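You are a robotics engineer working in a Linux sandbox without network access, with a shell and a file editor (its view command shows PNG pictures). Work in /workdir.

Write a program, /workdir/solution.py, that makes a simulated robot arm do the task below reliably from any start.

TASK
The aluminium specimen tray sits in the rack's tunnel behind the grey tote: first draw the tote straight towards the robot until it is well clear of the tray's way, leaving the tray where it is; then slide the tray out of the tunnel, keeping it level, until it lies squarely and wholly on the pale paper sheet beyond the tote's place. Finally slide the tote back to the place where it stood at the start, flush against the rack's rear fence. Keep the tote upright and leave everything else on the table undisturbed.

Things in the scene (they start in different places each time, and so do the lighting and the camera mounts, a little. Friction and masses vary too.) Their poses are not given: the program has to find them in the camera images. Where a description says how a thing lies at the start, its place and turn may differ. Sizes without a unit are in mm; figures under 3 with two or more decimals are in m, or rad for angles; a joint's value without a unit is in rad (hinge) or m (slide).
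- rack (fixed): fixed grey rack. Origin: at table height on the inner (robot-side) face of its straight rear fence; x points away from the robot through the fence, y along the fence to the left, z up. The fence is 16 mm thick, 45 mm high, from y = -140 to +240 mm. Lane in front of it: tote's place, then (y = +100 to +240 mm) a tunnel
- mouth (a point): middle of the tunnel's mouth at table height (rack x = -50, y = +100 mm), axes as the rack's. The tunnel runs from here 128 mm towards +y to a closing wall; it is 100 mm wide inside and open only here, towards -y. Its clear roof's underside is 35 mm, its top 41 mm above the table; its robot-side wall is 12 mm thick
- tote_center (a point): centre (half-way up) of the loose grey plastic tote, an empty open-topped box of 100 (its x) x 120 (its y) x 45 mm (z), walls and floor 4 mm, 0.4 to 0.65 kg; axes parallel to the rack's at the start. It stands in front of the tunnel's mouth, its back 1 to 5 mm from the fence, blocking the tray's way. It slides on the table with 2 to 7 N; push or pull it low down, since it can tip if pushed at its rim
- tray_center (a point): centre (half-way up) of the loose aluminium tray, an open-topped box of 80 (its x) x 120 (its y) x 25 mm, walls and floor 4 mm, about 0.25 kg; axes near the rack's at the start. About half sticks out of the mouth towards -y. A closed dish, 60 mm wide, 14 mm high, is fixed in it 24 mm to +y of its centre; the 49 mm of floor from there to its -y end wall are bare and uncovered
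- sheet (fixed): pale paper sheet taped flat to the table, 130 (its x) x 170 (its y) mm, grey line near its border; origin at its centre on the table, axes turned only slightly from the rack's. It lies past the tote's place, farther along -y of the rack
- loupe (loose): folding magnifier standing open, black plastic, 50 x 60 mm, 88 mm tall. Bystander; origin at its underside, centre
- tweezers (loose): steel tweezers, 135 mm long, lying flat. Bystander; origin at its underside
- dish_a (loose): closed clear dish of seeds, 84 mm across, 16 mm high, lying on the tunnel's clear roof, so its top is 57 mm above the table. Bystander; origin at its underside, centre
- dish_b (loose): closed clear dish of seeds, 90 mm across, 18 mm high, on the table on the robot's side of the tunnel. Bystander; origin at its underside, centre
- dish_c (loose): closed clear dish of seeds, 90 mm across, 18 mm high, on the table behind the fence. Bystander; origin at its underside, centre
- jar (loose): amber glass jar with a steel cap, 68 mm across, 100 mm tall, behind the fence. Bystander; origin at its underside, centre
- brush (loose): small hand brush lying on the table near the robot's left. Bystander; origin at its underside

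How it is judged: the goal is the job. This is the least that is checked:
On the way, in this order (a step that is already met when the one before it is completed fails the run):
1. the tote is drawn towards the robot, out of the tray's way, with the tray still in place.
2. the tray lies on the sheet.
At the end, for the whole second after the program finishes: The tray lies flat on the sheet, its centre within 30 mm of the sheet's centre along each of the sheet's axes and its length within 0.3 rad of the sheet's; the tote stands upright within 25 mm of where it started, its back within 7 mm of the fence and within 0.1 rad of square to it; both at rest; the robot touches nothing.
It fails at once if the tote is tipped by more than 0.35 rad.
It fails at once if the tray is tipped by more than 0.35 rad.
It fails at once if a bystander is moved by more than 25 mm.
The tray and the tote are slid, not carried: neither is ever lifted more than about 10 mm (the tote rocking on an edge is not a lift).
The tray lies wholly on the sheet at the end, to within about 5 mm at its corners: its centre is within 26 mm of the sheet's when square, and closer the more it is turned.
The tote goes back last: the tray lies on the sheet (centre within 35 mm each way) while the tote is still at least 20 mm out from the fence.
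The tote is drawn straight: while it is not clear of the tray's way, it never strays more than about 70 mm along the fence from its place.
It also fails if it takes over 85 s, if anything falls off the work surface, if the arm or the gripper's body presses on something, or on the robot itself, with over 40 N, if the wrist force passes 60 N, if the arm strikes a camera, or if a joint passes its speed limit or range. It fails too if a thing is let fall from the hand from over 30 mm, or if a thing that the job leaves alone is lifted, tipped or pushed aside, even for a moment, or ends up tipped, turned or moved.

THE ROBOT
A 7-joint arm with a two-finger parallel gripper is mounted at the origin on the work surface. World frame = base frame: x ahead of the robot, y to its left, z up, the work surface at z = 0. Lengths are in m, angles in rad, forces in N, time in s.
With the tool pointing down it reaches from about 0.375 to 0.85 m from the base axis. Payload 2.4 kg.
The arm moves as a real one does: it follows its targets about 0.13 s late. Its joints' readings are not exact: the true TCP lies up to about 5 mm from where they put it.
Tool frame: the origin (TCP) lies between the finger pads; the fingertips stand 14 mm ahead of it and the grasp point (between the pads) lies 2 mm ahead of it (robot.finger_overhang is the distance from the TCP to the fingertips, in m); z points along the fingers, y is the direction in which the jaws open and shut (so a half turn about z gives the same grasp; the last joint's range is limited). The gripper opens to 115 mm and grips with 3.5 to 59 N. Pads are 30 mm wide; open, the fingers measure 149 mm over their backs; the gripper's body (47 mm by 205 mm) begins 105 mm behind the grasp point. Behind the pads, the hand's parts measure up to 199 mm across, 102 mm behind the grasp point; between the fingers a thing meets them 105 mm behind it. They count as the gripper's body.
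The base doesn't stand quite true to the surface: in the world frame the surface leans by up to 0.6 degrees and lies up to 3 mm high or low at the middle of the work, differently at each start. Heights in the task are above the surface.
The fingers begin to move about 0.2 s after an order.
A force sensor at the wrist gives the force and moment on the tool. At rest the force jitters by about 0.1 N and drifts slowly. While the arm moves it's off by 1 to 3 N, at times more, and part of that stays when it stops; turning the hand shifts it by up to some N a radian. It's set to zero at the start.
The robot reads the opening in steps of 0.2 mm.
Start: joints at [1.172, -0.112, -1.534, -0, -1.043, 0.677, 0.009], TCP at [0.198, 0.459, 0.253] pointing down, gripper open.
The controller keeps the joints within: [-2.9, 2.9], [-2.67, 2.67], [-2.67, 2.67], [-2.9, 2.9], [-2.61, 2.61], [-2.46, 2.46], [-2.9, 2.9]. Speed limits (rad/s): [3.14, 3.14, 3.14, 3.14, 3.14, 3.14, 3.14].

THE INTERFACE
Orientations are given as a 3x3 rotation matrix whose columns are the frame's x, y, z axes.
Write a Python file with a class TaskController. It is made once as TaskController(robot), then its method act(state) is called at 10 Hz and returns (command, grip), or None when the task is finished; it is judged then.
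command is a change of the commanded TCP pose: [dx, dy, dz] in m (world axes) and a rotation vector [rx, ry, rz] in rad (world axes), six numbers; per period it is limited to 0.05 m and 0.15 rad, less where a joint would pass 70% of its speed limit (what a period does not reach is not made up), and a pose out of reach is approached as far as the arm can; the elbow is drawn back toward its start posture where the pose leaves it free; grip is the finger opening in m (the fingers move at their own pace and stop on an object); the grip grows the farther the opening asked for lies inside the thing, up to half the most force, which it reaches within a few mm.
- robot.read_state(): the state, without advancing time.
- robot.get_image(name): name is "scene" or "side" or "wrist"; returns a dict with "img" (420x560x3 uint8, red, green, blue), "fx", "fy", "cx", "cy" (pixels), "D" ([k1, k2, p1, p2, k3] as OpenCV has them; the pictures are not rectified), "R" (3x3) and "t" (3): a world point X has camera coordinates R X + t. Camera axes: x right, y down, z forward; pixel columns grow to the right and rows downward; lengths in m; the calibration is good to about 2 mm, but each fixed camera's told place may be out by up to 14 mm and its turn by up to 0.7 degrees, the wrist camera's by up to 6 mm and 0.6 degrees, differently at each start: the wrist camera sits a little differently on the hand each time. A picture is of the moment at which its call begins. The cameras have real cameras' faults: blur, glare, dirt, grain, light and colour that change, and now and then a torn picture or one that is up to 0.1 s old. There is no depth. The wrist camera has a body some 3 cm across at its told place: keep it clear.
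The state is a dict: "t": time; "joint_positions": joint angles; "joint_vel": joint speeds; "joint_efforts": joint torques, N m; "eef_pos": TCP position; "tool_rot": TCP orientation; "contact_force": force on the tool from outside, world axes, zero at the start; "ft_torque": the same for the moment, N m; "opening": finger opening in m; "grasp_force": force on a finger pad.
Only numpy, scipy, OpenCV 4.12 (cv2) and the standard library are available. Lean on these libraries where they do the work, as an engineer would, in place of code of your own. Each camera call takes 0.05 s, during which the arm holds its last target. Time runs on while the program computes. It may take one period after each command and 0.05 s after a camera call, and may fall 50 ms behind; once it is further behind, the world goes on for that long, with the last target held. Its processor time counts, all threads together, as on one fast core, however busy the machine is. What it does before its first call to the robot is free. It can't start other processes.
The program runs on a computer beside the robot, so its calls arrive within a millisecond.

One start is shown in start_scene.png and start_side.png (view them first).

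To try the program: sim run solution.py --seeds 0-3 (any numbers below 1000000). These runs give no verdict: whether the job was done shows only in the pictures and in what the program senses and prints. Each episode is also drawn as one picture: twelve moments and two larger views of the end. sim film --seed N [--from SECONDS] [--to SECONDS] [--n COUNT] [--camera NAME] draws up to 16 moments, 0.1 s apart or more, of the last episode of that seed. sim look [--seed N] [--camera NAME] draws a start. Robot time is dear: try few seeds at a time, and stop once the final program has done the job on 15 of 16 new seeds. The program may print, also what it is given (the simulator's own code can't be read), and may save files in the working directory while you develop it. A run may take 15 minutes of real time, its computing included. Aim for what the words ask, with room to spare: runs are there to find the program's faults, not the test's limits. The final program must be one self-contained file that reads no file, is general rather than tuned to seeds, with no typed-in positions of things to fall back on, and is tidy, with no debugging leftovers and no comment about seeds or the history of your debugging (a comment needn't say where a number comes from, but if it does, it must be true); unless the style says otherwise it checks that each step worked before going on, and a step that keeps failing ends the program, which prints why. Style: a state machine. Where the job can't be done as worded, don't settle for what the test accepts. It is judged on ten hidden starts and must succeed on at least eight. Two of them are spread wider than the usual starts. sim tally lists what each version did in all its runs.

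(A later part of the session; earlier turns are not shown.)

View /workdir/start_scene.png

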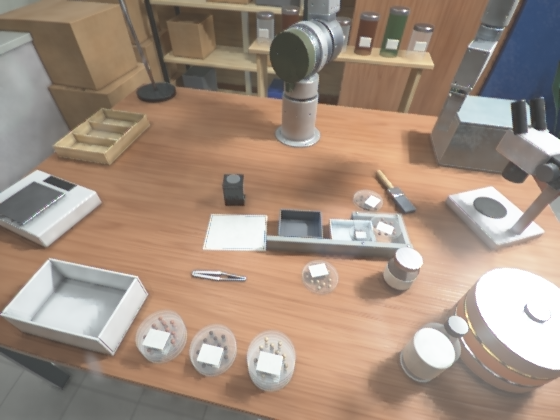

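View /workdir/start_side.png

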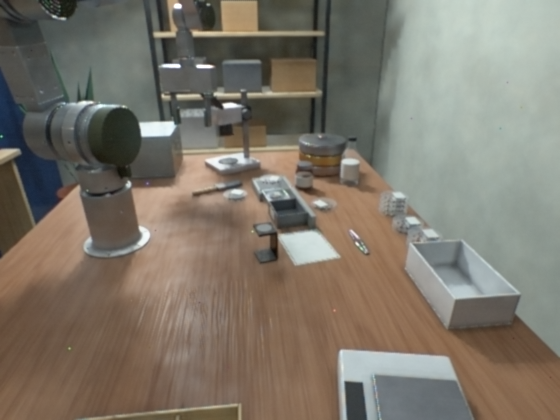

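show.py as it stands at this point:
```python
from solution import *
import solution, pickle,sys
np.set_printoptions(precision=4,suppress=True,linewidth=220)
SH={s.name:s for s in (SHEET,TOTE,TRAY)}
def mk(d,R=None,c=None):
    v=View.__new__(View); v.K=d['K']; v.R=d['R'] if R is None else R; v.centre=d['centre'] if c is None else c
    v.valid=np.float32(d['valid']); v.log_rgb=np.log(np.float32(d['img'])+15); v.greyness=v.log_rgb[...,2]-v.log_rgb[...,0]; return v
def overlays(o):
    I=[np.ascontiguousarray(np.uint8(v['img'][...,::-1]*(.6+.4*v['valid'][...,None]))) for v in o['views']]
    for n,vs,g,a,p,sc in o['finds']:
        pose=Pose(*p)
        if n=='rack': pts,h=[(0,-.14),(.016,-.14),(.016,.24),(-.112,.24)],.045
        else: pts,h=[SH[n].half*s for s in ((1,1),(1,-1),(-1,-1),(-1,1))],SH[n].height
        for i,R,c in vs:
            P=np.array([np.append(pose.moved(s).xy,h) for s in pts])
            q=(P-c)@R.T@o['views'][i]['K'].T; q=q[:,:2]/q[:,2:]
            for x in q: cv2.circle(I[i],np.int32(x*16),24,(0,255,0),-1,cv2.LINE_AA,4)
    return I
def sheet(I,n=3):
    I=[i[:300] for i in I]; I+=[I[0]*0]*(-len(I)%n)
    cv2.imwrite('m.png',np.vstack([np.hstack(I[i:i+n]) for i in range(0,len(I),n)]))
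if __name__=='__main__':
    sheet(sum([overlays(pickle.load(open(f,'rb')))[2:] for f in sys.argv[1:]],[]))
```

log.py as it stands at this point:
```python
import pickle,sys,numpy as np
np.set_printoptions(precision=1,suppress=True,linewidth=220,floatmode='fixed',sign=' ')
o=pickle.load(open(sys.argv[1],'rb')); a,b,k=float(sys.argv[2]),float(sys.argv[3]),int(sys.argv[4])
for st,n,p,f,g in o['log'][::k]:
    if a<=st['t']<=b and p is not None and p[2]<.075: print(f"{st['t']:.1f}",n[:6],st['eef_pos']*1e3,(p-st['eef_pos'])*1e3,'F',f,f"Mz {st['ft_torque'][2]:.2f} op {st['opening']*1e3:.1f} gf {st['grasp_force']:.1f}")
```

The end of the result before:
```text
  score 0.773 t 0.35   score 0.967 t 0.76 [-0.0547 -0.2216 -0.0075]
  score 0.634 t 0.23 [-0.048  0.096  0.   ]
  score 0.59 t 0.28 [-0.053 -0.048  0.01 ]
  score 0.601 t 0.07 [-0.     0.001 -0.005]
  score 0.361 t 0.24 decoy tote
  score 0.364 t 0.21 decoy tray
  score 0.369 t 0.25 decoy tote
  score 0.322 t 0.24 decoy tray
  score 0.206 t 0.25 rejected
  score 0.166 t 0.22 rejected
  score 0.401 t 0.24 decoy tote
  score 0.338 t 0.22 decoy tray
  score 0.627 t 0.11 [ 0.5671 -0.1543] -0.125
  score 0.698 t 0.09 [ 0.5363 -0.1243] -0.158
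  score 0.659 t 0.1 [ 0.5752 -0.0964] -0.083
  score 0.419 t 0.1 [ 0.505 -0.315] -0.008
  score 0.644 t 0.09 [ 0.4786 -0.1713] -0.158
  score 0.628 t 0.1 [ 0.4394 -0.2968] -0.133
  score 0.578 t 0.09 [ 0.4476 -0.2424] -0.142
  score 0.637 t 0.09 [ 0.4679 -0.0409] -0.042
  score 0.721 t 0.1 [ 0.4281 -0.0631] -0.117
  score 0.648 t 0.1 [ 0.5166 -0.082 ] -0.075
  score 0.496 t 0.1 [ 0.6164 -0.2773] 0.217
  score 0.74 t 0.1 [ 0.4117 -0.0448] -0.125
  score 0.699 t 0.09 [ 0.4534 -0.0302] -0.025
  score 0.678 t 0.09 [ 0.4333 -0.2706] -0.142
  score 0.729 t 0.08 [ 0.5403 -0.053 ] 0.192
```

```bash
cd /workdir; rm d/r_*; cat solution.py tail.py > dev.py; sim run dev.py --seeds 1; python3 show.py d/r_*; python3 log.py d/r_* 0 90 2
```

View /workdir/m.png

```text
seed 1: ran (55.8 s, 2.7 s of it while the program computed)
  peaks (forces smoothed over 0.04 s; joint_speed as a share of its limit): {'wrist_N': 10.95, 'joint_speed': 0.39}
  printed:
    10.2 SURVEY tote [-0.052 -0.051  0.   ] tray [-0.048  0.095  0.01 ] sheet:0.74 sheet:0.74 rack:0.97 tray:0.66 tote:0.58
       rack [0.5468 0.1729] 0.18 sheet [-0.0537 -0.2246 -0.0075] mount [ 0.0039 -0.0042  0.0038 -0.0003  0.0022  0.0003]
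    26.6 CHECK_DRAWN tote [-0.1921 -0.047   0.005 ] tray [-0.048  0.095  0.005] tote:0.66 tray:0.66
    41.1 CHECK_TRAY tote [-0.1921 -0.047   0.005 ] tray/sheet [0.0011 0.0009 0.0052] tray:0.60
    Done: the tray is on the sheet and the tote is back against the fence.
    53.8 CHECK_RETURNED tote [-0.0478 -0.0534  0.    ] tray/sheet [0.001  0.0029 0.0002] tote:0.67 rack:0.81 tray:0.56
    d/r_3433854.pkl tow 0.025713963405047217 min radius 0.344
seed 1 drawn, picture: /workdir/pics/film_19_1.png
1 run
13.6 DRAW_T [ 504.7  113.6   76.9] [ 0.0 -0.0 -3.1] F [-0.2 -0.1 -0.1] Mz 0.02 op 53.9 gf 0.0
13.8 DRAW_T [ 504.8  113.6   74.2] [ 0.0 -0.0 -5.5] F [ 0.3 -0.4 -0.4] Mz 0.02 op 53.9 gf 0.0
14.0 DRAW_T [ 504.7  113.6   69.0] [ 0.1 -0.0 -7.0] F [ 0.0 -0.3 -0.3] Mz 0.02 op 53.9 gf 0.0
14.2 DRAW_T [ 504.7  113.6   62.4] [ 0.1 -0.1 -8.0] F [-0.2 -0.2  0.3] Mz 0.01 op 53.9 gf 0.0
14.4 DRAW_T [ 504.7  113.6   55.0] [ 0.1 -0.1 -8.2] F [-0.3  0.0 -0.3] Mz 0.02 op 53.9 gf 0.0
14.6 DRAW_T [ 504.6  113.6   47.3] [ 0.1 -0.1 -7.7] F [ 0.0  0.3 -0.1] Mz 0.02 op 53.9 gf 0.0
14.8 DRAW_T [ 504.6  113.6   40.1] [ 0.1 -0.1 -6.5] F [-0.1  0.0 -0.2] Mz 0.02 op 53.9 gf 0.0
15.0 DRAW_T [ 504.6  113.4   34.1] [ 0.1  0.1 -4.6] F [-0.1 -0.5 -0.1] Mz 0.02 op 53.9 gf 0.0
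15.2 DRAW_T [ 504.6  113.3   29.8] [ 0.1  0.1 -1.8] F [-0.3 -0.0 -0.5] Mz 0.03 op 53.9 gf 0.0
15.4 DRAW_T [ 504.7  113.4   28.1] [ 0.1  0.1 -1.3] F [ 0.1 -0.1  0.1] Mz 0.03 op 53.9 gf 0.0
15.6 DRAW_T [ 504.8  113.4   27.0] [-0.0  0.0 -1.4] F [-0.1 -0.1 -0.2] Mz 0.03 op 53.9 gf 0.0
15.8 DRAW_T [ 504.7  113.4   25.7] [ 0.1  0.1 -1.3] F [-0.1 -0.0 -0.4] Mz 0.02 op 53.9 gf 0.0
16.0 DRAW_T [ 504.7  113.4   24.5] [ 0.0  0.1 -1.3] F [-0.1 -0.1 -0.1] Mz 0.03 op 53.9 gf 0.0
16.2 DRAW_T [ 504.7  113.4   23.3] [ 0.0  0.1 -1.3] F [-0.3 -0.1 -0.1] Mz 0.02 op 53.9 gf 0.0
16.4 DRAW_T [ 504.7  113.4   22.1] [ 0.1  0.1 -1.3] F [-0.1 -0.0 -0.2] Mz 0.02 op 53.9 gf 0.0
16.6 DRAW_T [ 504.7  113.3   20.9] [ 0.1  0.1 -1.3] F [ 0.1  0.1 -0.0] Mz 0.02 op 53.9 gf 0.0
16.8 DRAW_T [ 504.6  113.4   19.7] [ 0.1  0.1 -1.3] F [-0.2  0.1 -0.1] Mz 0.02 op 53.9 gf 0.0
17.0 DRAW_T [ 504.7  113.3   18.7] [-0.0  0.1 -1.5] F [-0.3 -0.1  0.7] Mz 0.03 op 53.9 gf 0.2
17.2 DRAW_T [ 504.8  113.4   18.7] [-0.0  0.1  3.6] F [-1.9 -0.8  8.6] Mz 0.08 op 53.9 gf 4.3
17.4 DRAW_T [ 504.7  113.3   18.7] [-0.0  0.1 11.5] F [-1.4 -0.5  5.3] Mz 0.08 op 53.9 gf 2.7
17.6 DRAW_T [ 502.3  112.8   24.6] [ 2.4  0.6  7.1] F [-0.7  0.2 -0.6] Mz 0.02 op 53.9 gf 0.0
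17.8 DRAW_T [ 504.6  113.3   30.6] [ 0.1  0.1  0.5] F [-0.1  0.1 -0.4] Mz 0.01 op 53.9 gf 0.0
18.0 DRAW_T [ 504.4  113.3   30.8] [ 0.4  0.1 -3.0] F [-0.1  0.1 -0.2] Mz 0.02 op 53.9 gf 0.0
18.2 DRAW_T [ 504.4  113.3   30.8] [ 0.4  0.1 -5.1] F [ 0.0  0.1 -0.1] Mz 0.02 op 53.9 gf 0.0
18.4 DRAW_T [ 506.0  113.7   28.8] [-3.2 -0.6 -3.1] F [-0.1 -0.1 -0.2] Mz 0.02 op 53.9 gf 0.0
18.6 DRAW_T [ 503.4  113.1   25.5] [-6.0 -1.0  0.2] F [ 0.2  0.2  0.1] Mz 0.02 op 53.9 gf 0.0
18.8 DRAW_T [ 498.5  111.9   24.4] [-9.5 -1.3  1.3] F [ 0.3 -0.2 -0.1] Mz 0.02 op 53.9 gf 0.0
19.0 DRAW_T [ 490.0  109.9   25.6] [-12.0  -1.4   0.2] F [-0.0  0.0 -0.1] Mz 0.01 op 53.9 gf 0.0
19.2 DRAW_T [ 479.0  108.3   25.9] [-14.0  -2.1  -0.2] F [ 0.3 -0.1  0.1] Mz 0.02 op 53.9 gf 0.0
19.4 DRAW_T [ 467.9  106.7   26.2] [-17.3  -3.1  -0.5] F [ 2.3  0.4 -1.4] Mz 0.01 op 53.9 gf 0.8
19.6 DRAW_T [ 452.6  104.1   26.3] [-17.6  -3.3  -0.6] F [ 1.1  0.4  0.2] Mz 0.02 op 53.9 gf 0.8
19.8 DRAW_T [ 437.2  101.3   26.4] [-18.1  -3.4  -0.7] F [ 2.6 -0.1  1.5] Mz 0.00 op 53.9 gf 0.9
20.0 DRAW_T [ 420.8   98.2   26.2] [-17.6  -3.3  -0.5] F [ 1.6  0.4  1.2] Mz 0.02 op 53.9 gf 0.9
20.2 DRAW_T [ 404.6   95.3   26.1] [-16.9  -3.1  -0.4] F [ 1.6  1.1  1.9] Mz 0.01 op 53.9 gf 1.0
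20.4 DRAW_T [ 389.0   92.4   26.0] [-15.8  -2.9  -0.3] F [ 2.1  0.7  1.2] Mz 0.01 op 53.9 gf 0.9
20.6 DRAW_T [ 374.4   89.8   26.0] [-14.2  -2.6  -0.2] F [ 1.4 -0.2  1.1] Mz 0.00 op 53.9 gf 0.9
20.8 DRAW_T [ 361.3   87.4   25.9] [-12.0  -2.2  -0.2] F [ 1.7  0.1  1.4] Mz 0.01 op 53.9 gf 0.9
21.0 DRAW_T [ 350.2   85.4   25.9] [-9.4 -1.7 -0.2] F [ 1.9  0.4  1.8] Mz 0.01 op 53.9 gf 0.9
21.2 DRAW_T [ 341.6   83.8   25.9] [-6.2 -1.2 -0.1] F [ 1.4  0.3  1.4] Mz 0.01 op 53.9 gf 0.9
21.4 DRAW_T [ 335.9   82.8   25.8] [-2.4 -0.5 -0.1] F [ 1.8  0.4  1.8] Mz 0.01 op 53.9 gf 0.9
21.6 DRAW_T [ 333.7   82.4   25.8] [ 4.0  0.7 -0.0] F [ 1.5  0.3  1.6] Mz 0.02 op 53.9 gf 0.9
21.8 DRAW_T [ 333.8   82.4   24.4] [ 11.7   2.1   1.4] F [ 0.0  0.1  0.2] Mz 0.03 op 53.9 gf 0.1
22.0 DRAW_T [ 343.0   84.8   24.9] [ 6.6  0.5  0.9] F [ 0.0  0.1 -0.2] Mz 0.02 op 53.9 gf 0.0
22.2 DRAW_T [ 348.0   86.1   25.4] [ 1.7 -0.8  9.5] F [ 0.3  0.3 -0.4] Mz 0.01 op 53.9 gf 0.0
22.4 DRAW_T [ 348.5   85.6   32.0] [ 1.2 -0.3 25.1] F [-0.1 -0.5 -1.2] Mz 0.01 op 53.9 gf 0.0
28.3 SLIDE_ [ 493.5  200.7   78.0] [ -0.3   0.1 -18.5] F [ 0.1 -0.2 -0.1] Mz 0.01 op 24.0 gf 0.0
28.5 SLIDE_ [ 493.0  200.4   60.8] [ 0.2  0.4 -3.8] F [ 0.9  0.1  0.4] Mz 0.02 op 24.0 gf 0.0
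28.7 SLIDE_ [ 493.7  200.7   57.5] [-0.5  0.1 -0.5] F [-0.1 -0.1  0.3] Mz 0.02 op 24.0 gf 0.0
28.9 SLIDE_ [ 494.0  200.7   57.6] [-0.8  0.1 -0.6] F [ 0.0 -0.0  0.3] Mz 0.03 op 24.0 gf 0.0
29.1 SLIDE_ [ 493.7  200.5   57.3] [-0.5  0.3 -0.3] F [ 0.1  0.1  0.2] Mz 0.02 op 24.0 gf 0.0
29.3 SLIDE_ [ 493.7  200.5   57.3] [-0.1  0.0 -1.8] F [-0.1 -0.1  0.1] Mz 0.02 op 24.0 gf 0.0
29.5 SLIDE_ [ 493.8  200.5   55.9] [-0.3 -0.0 -4.9] F [-0.0  0.0 -0.0] Mz 0.01 op 24.0 gf 0.0
29.7 SLIDE_ [ 493.5  200.4   51.3] [-0.1  0.2 -6.5] F [ 0.3 -0.1  0.3] Mz 0.02 op 24.0 gf 0.0
29.9 SLIDE_ [ 493.4  200.4   45.2] [-0.1  0.3 -7.1] F [-0.0 -0.4  0.1] Mz 0.01 op 24.0 gf 0.0
30.1 SLIDE_ [ 493.4  200.4   38.6] [-0.1  0.3 -6.6] F [-0.2 -0.1  0.2] Mz 0.02 op 24.0 gf 0.0
30.3 SLIDE_ [ 493.3  200.3   32.4] [-0.1  0.4 -4.9] F [ 0.1 -0.1  0.0] Mz 0.02 op 24.0 gf 0.0
30.5 SLIDE_ [ 493.3  200.3   27.8] [-0.1  0.5 -2.1] F [ 0.1 -0.2 -0.0] Mz 0.02 op 24.0 gf 0.0
30.7 SLIDE_ [ 493.3  200.3   25.8] [-0.1  0.5 -0.1] F [-0.2 -0.1  0.2] Mz 0.02 op 24.0 gf 0.0
30.9 SLIDE_ [ 493.3  200.6   25.8] [-0.1  0.1 -0.1] F [ 0.1 -0.1  0.2] Mz 0.02 op 24.0 gf 0.0
31.1 SLIDE_ [ 493.2  200.7   25.8] [-0.0  0.1 -0.1] F [-0.0 -0.1 -0.0] Mz 0.02 op 16.3 gf 0.0
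31.3 SLIDE_ [ 493.3  200.8   25.8] [-0.1  0.0 -0.1] F [ 0.0 -0.3 -0.2] Mz 0.01 op 3.9 gf 29.5
31.5 SLIDE_ [ 493.3  200.8   25.8] [-0.1 -0.0 -0.1] F [-0.0 -0.2  0.2] Mz 0.01 op 3.9 gf 29.5
31.7 SLIDE_ [ 493.3  200.8   25.8] [-0.1  0.0 -0.1] F [-0.1 -0.1  0.0] Mz 0.02 op 4.8 gf 0.0
31.9 SLIDE_ [ 493.2  200.8   25.8] [-0.0  0.0 -0.1] F [-0.1 -0.1  0.1] Mz 0.02 op 4.8 gf 0.0
32.1 SLIDE_ [ 493.2  200.8   25.8] [ 0.4 -3.2 -0.1] F [-0.2 -0.2  0.1] Mz 0.02 op 4.8 gf 0.0
32.3 SLIDE_ [ 492.9  199.4   24.9] [  2.0 -10.2   0.8] F [-0.3  0.9  0.7] Mz 0.01 op 4.8 gf 0.2
32.5 SLIDE_ [ 494.0  190.6   23.4] [  2.8 -13.3   2.4] F [-0.2  0.1 -0.5] Mz 0.02 op 4.8 gf 0.2
32.7 SLIDE_ [ 496.8  178.7   25.0] [  2.0 -15.1   0.7] F [-0.5  0.1 -0.3] Mz 0.01 op 4.8 gf 0.2
32.9 SLIDE_ [ 498.7  165.0   25.6] [  2.2 -15.0   0.1] F [-0.1  0.9  0.5] Mz 0.01 op 4.8 gf 0.2
33.1 SLIDE_ [ 500.6  151.4   25.7] [  2.0 -13.2   0.0] F [-0.7  0.2 -0.5] Mz 0.02 op 4.8 gf 0.2
33.3 SLIDE_ [ 502.3  139.4   25.7] [ 1.6 -9.7  0.0] F [ 0.0 -0.4 -0.1] Mz 0.02 op 4.8 gf 0.2
33.5 SLIDE_ [ 503.6  130.8   25.7] [ 0.7 -4.2  0.0] F [-0.5  0.0 -0.2] Mz 0.02 op 4.8 gf 0.2
33.7 SLIDE_ [ 504.2  127.2   25.7] [ 0.4 -2.1  0.0] F [-0.1  0.7 -0.4] Mz 0.02 op 4.8 gf 0.2
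33.9 SLIDE_ [ 504.4  125.8   25.7] [ 0.9 -4.8  0.0] F [-0.5  0.4 -0.3] Mz 0.02 op 4.8 gf 0.2
34.1 SLIDE_ [ 505.1  121.8   25.7] [ 1.3 -7.4  0.0] F [-0.5  0.5 -0.6] Mz 0.01 op 4.8 gf 0.2
34.3 SLIDE_ [ 506.1  115.2   25.7] [ 1.8 -9.7  0.0] F [-0.6  0.3 -0.3] Mz 0.02 op 4.8 gf 0.2
34.5 SLIDE_ [ 507.6  106.3   25.7] [  2.0 -11.5   0.0] F [ 0.1  0.7 -0.4] Mz 0.01 op 4.8 gf 0.2
34.7 SLIDE_ [ 509.3   95.8   25.7] [  2.3 -13.3   0.0] F [-0.6 -0.2 -0.5] Mz 0.01 op 4.8 gf 0.2
34.9 SLIDE_ [ 511.3   83.6   25.7] [  2.5 -14.8   0.0] F [ 0.1 -0.0 -0.3] Mz 0.02 op 4.8 gf 0.2
35.1 SLIDE_ [ 513.4   70.0   25.7] [  2.9 -15.9   0.0] F [ 0.0  0.2 -0.1] Mz 0.01 op 4.8 gf 0.2
35.3 SLIDE_ [ 515.2   55.2   25.7] [  3.7 -16.8   0.0] F [ 0.3  0.2 -0.5] Mz 0.01 op 4.8 gf 0.2
35.5 SLIDE_ [ 517.1   39.5   25.7] [  4.4 -17.2   0.0] F [ 0.2 -0.3  0.2] Mz 0.02 op 4.8 gf 0.2
35.7 SLIDE_ [ 520.8   23.5   25.7] [  3.4 -17.6   0.0] F [ 0.1 -0.3  0.5] Mz 0.01 op 4.8 gf 0.2
35.9 SLIDE_ [ 523.8    7.2   25.7] [  3.1 -17.7   0.1] F [-0.6  0.8  0.9] Mz 0.02 op 4.8 gf 0.3
36.1 SLIDE_ [526.5  -9.2  25.6] [  3.0 -17.5   0.1] F [-0.6 -0.1  0.2] Mz 0.01 op 4.8 gf 0.3
36.3 SLIDE_ [529.2 -25.4  25.6] [  2.9 -16.9   0.1] F [ 0.1  0.3 -0.3] Mz 0.01 op 4.8 gf 0.3
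36.5 SLIDE_ [531.8 -41.0  25.6] [  2.8 -16.0   0.1] F [-0.4  0.3  0.5] Mz 0.02 op 4.8 gf 0.3
36.7 SLIDE_ [534.2 -55.9  25.6] [  2.6 -14.9   0.1] F [ 0.0  0.2  0.5] Mz 0.01 op 4.8 gf 0.3
36.9 SLIDE_ [536.5 -69.6  25.6] [  2.4 -13.5   0.1] F [-0.6  0.1  0.3] Mz 0.02 op 4.8 gf 0.3
37.1 SLIDE_ [538.5 -82.1  25.6] [  2.1 -11.7   0.1] F [-0.2  0.7 -0.4] Mz 0.01 op 4.8 gf 0.2
37.3 SLIDE_ [540.3 -92.9  25.6] [ 1.8 -9.7  0.1] F [-0.2  0.7 -0.4] Mz 0.01 op 4.8 gf 0.2
37.5 SLIDE_ [ 541.7 -101.8   25.6] [ 1.4 -7.4  0.2] F [ 0.3  0.4  0.1] Mz 0.01 op 4.8 gf 0.2
37.7 SLIDE_ [ 542.9 -108.6   25.6] [ 1.0 -4.8  0.1] F [-0.4  0.5 -0.4] Mz 0.01 op 4.8 gf 0.2
37.9 SLIDE_ [ 543.6 -113.0   25.6] [ 0.5 -1.9  0.1] F [-0.2  0.4 -0.1] Mz 0.01 op 4.8 gf 0.2
38.1 SLIDE_ [ 543.9 -114.7   25.7] [ 0.2 -0.2  0.0] F [-0.4  0.3 -0.3] Mz 0.02 op 4.8 gf 0.2
38.3 SLIDE_ [ 544.2 -114.9   25.9] [-0.1  0.1 -0.2] F [-0.1 -0.3  0.2] Mz 0.02 op 12.6 gf 0.0
38.5 SLIDE_ [ 544.2 -114.9   25.9] [-0.2  0.0 -0.2] F [ 0.0 -0.1  0.0] Mz 0.02 op 23.7 gf 0.0
38.7 SLIDE_ [ 544.2 -114.9   25.9] [-0.1  0.0  8.9] F [-0.2 -0.1  0.0] Mz 0.02 op 24.0 gf 0.0
38.9 SLIDE_ [ 542.3 -114.5   30.4] [ 1.8 -0.4 26.7] F [-1.0 -0.0 -1.5] Mz 0.03 op 24.0 gf 0.0
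44.2 RETURN [ 366.4   92.5   75.4] [-0.2 -0.0 -4.2] F [-0.3  0.0  0.1] Mz 0.02 op 53.9 gf 0.0
44.4 RETURN [ 366.3   92.4   71.5] [ 0.0  0.1 -6.0] F [-0.0  0.1  0.1] Mz 0.02 op 53.9 gf 0.0
44.6 RETURN [ 366.2   92.4   65.9] [ 0.1  0.1 -7.3] F [ 0.1  0.3  0.3] Mz 0.02 op 53.9 gf 0.0
44.8 RETURN [ 366.2   92.2   59.1] [ 0.0  0.2 -8.0] F [ 0.2 -0.2 -0.2] Mz 0.03 op 53.9 gf 0.0
45.0 RETURN [ 366.2   92.2   51.6] [-0.0  0.2 -8.0] F [ 0.1  0.0 -0.5] Mz 0.02 op 53.9 gf 0.0
45.2 RETURN [ 366.2   92.2   44.1] [ 0.0  0.2 -7.4] F [-0.4 -0.1 -0.2] Mz 0.02 op 53.9 gf 0.0
45.4 RETURN [ 366.2   92.2   37.2] [ 0.0  0.2 -6.2] F [-0.5 -0.3  0.4] Mz 0.02 op 53.9 gf 0.0
45.6 RETURN [ 366.1   92.2   31.4] [ 0.0  0.2 -4.3] F [ 0.1 -0.1 -0.1] Mz 0.03 op 53.9 gf 0.0
45.8 RETURN [ 366.1   92.2   27.4] [ 0.1  0.2 -1.7] F [-0.1  0.0 -0.1] Mz 0.02 op 53.9 gf 0.0
46.0 RETURN [ 366.2   92.2   25.8] [ 2.0  0.5 -0.1] F [-0.2  0.1  0.0] Mz 0.02 op 53.9 gf 0.0
46.2 RETURN [ 366.1   92.1   23.8] [ 7.6  1.4  1.9] F [-0.1  0.2  0.1] Mz 0.02 op 53.9 gf 0.0
46.4 RETURN [ 373.0   94.0   24.4] [ 9.3  0.9  1.3] F [-0.5  0.6 -0.2] Mz 0.02 op 53.9 gf 0.0
46.6 RETURN [ 381.3   95.7   25.2] [ 12.2   0.9   0.5] F [-0.3 -0.2 -0.5] Mz 0.02 op 53.9 gf 0.0
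46.8 RETURN [ 392.4   96.8   25.4] [ 14.2   1.9   0.3] F [-0.1  0.2 -0.6] Mz 0.01 op 53.9 gf 0.0
47.0 RETURN [ 404.6   98.2   25.2] [ 16.7   2.8   0.6] F [-2.0  0.2 -0.1] Mz 0.02 op 53.9 gf 0.6
47.2 RETURN [ 419.3  100.4   25.2] [ 17.4   3.0   0.6] F [-1.6 -0.0 -0.5] Mz 0.01 op 53.9 gf 0.6
47.4 RETURN [ 435.3  102.9   25.4] [ 17.4   3.0   0.3] F [-1.2 -0.6 -0.4] Mz 0.01 op 53.9 gf 0.6
47.6 RETURN [ 451.2  105.5   25.4] [ 17.3   2.9   0.3] F [-1.6 -0.5 -1.2] Mz 0.02 op 53.9 gf 0.6
47.8 RETURN [ 467.1  108.0   25.4] [ 16.6   2.8   0.3] F [-1.4 -0.2 -0.7] Mz 0.02 op 53.9 gf 0.6
48.0 RETURN [ 482.3  110.4   25.4] [ 15.3   2.6   0.3] F [-1.2 -0.3 -0.5] Mz 0.02 op 53.9 gf 0.6
48.2 RETURN [ 496.3  112.5   25.4] [ 13.5   2.3   0.3] F [-1.0 -0.1 -1.1] Mz 0.03 op 53.9 gf 0.6
48.4 RETURN [ 508.7  114.5   25.4] [ 11.1   2.0   0.3] F [-1.8 -0.2 -1.2] Mz 0.02 op 53.9 gf 0.6
48.6 RETURN [ 518.8  116.1   25.5] [ 8.2  1.5  0.2] F [-1.9 -0.2 -1.1] Mz 0.01 op 53.9 gf 0.6
48.8 RETURN [ 526.2  117.2   25.5] [ 4.6  0.9  0.2] F [-1.4 -0.1 -1.2] Mz 0.02 op 53.9 gf 0.6
49.0 RETURN [ 530.3  117.9   25.6] [ 1.6  0.5  0.2] F [-1.2 -0.3 -1.0] Mz 0.01 op 53.9 gf 0.6
49.2 RETURN [ 531.5  118.1   25.6] [ 1.5  0.5  0.1] F [-1.3 -0.2 -1.2] Mz 0.02 op 53.9 gf 0.6
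49.4 RETURN [ 532.8  118.3   25.7] [ 1.5  0.5  0.0] F [-1.5 -0.4 -1.1] Mz 0.02 op 53.9 gf 0.7
49.6 RETURN [ 534.2  118.6   25.7] [ 1.2  0.4  0.0] F [-1.5 -0.3 -1.1] Mz 0.02 op 53.9 gf 0.6
49.8 RETURN [ 535.2  118.7   25.7] [ 1.4  0.5  0.0] F [-1.4 -0.3 -0.9] Mz 0.02 op 53.9 gf 0.6
50.0 RETURN [ 536.4  119.0   25.7] [ 1.4  0.4  0.0] F [-1.6 -0.1 -0.4] Mz 0.00 op 53.9 gf 0.7
50.2 RETURN [ 536.4  119.0   25.7] [ 2.5  0.7  0.1] F [-3.8 -0.7  1.8] Mz -0.07 op 53.9 gf 1.9
50.4 RETURN [ 536.5  118.9   25.7] [ 3.6  0.9  0.1] F [-6.4 -0.5  4.6] Mz -0.17 op 53.9 gf 3.1
50.6 RETURN [ 536.5  119.0   25.7] [ 2.8  0.7  0.0] F [-8.1 -0.8  6.7] Mz -0.22 op 53.9 gf 4.0
50.8 RETURN [ 536.5  119.0   25.7] [-5.5 -0.9  0.0] F [-8.6 -0.8  7.1] Mz -0.24 op 53.9 gf 4.3
51.0 RETURN [ 536.4  118.8   25.7] [-13.7  -2.4  -0.0] F [ 0.1  0.2 -0.2] Mz 0.02 op 53.9 gf 0.0
51.2 RETURN [ 525.4  116.3   26.0] [-4.2 -0.1  2.1] F [-0.4  0.1 -0.6] Mz 0.01 op 53.9 gf 0.0
51.4 RETURN [ 522.2  115.5   27.9] [-1.0  0.6 16.8] F [ 0.2  0.2 -0.2] Mz 0.01 op 53.9 gf 0.0
51.6 RETURN [ 518.3  114.7   40.3] [  3.0   1.5  30.5] F [-0.3 -0.3 -0.5] Mz 0.02 op 53.9 gf 0.0
```

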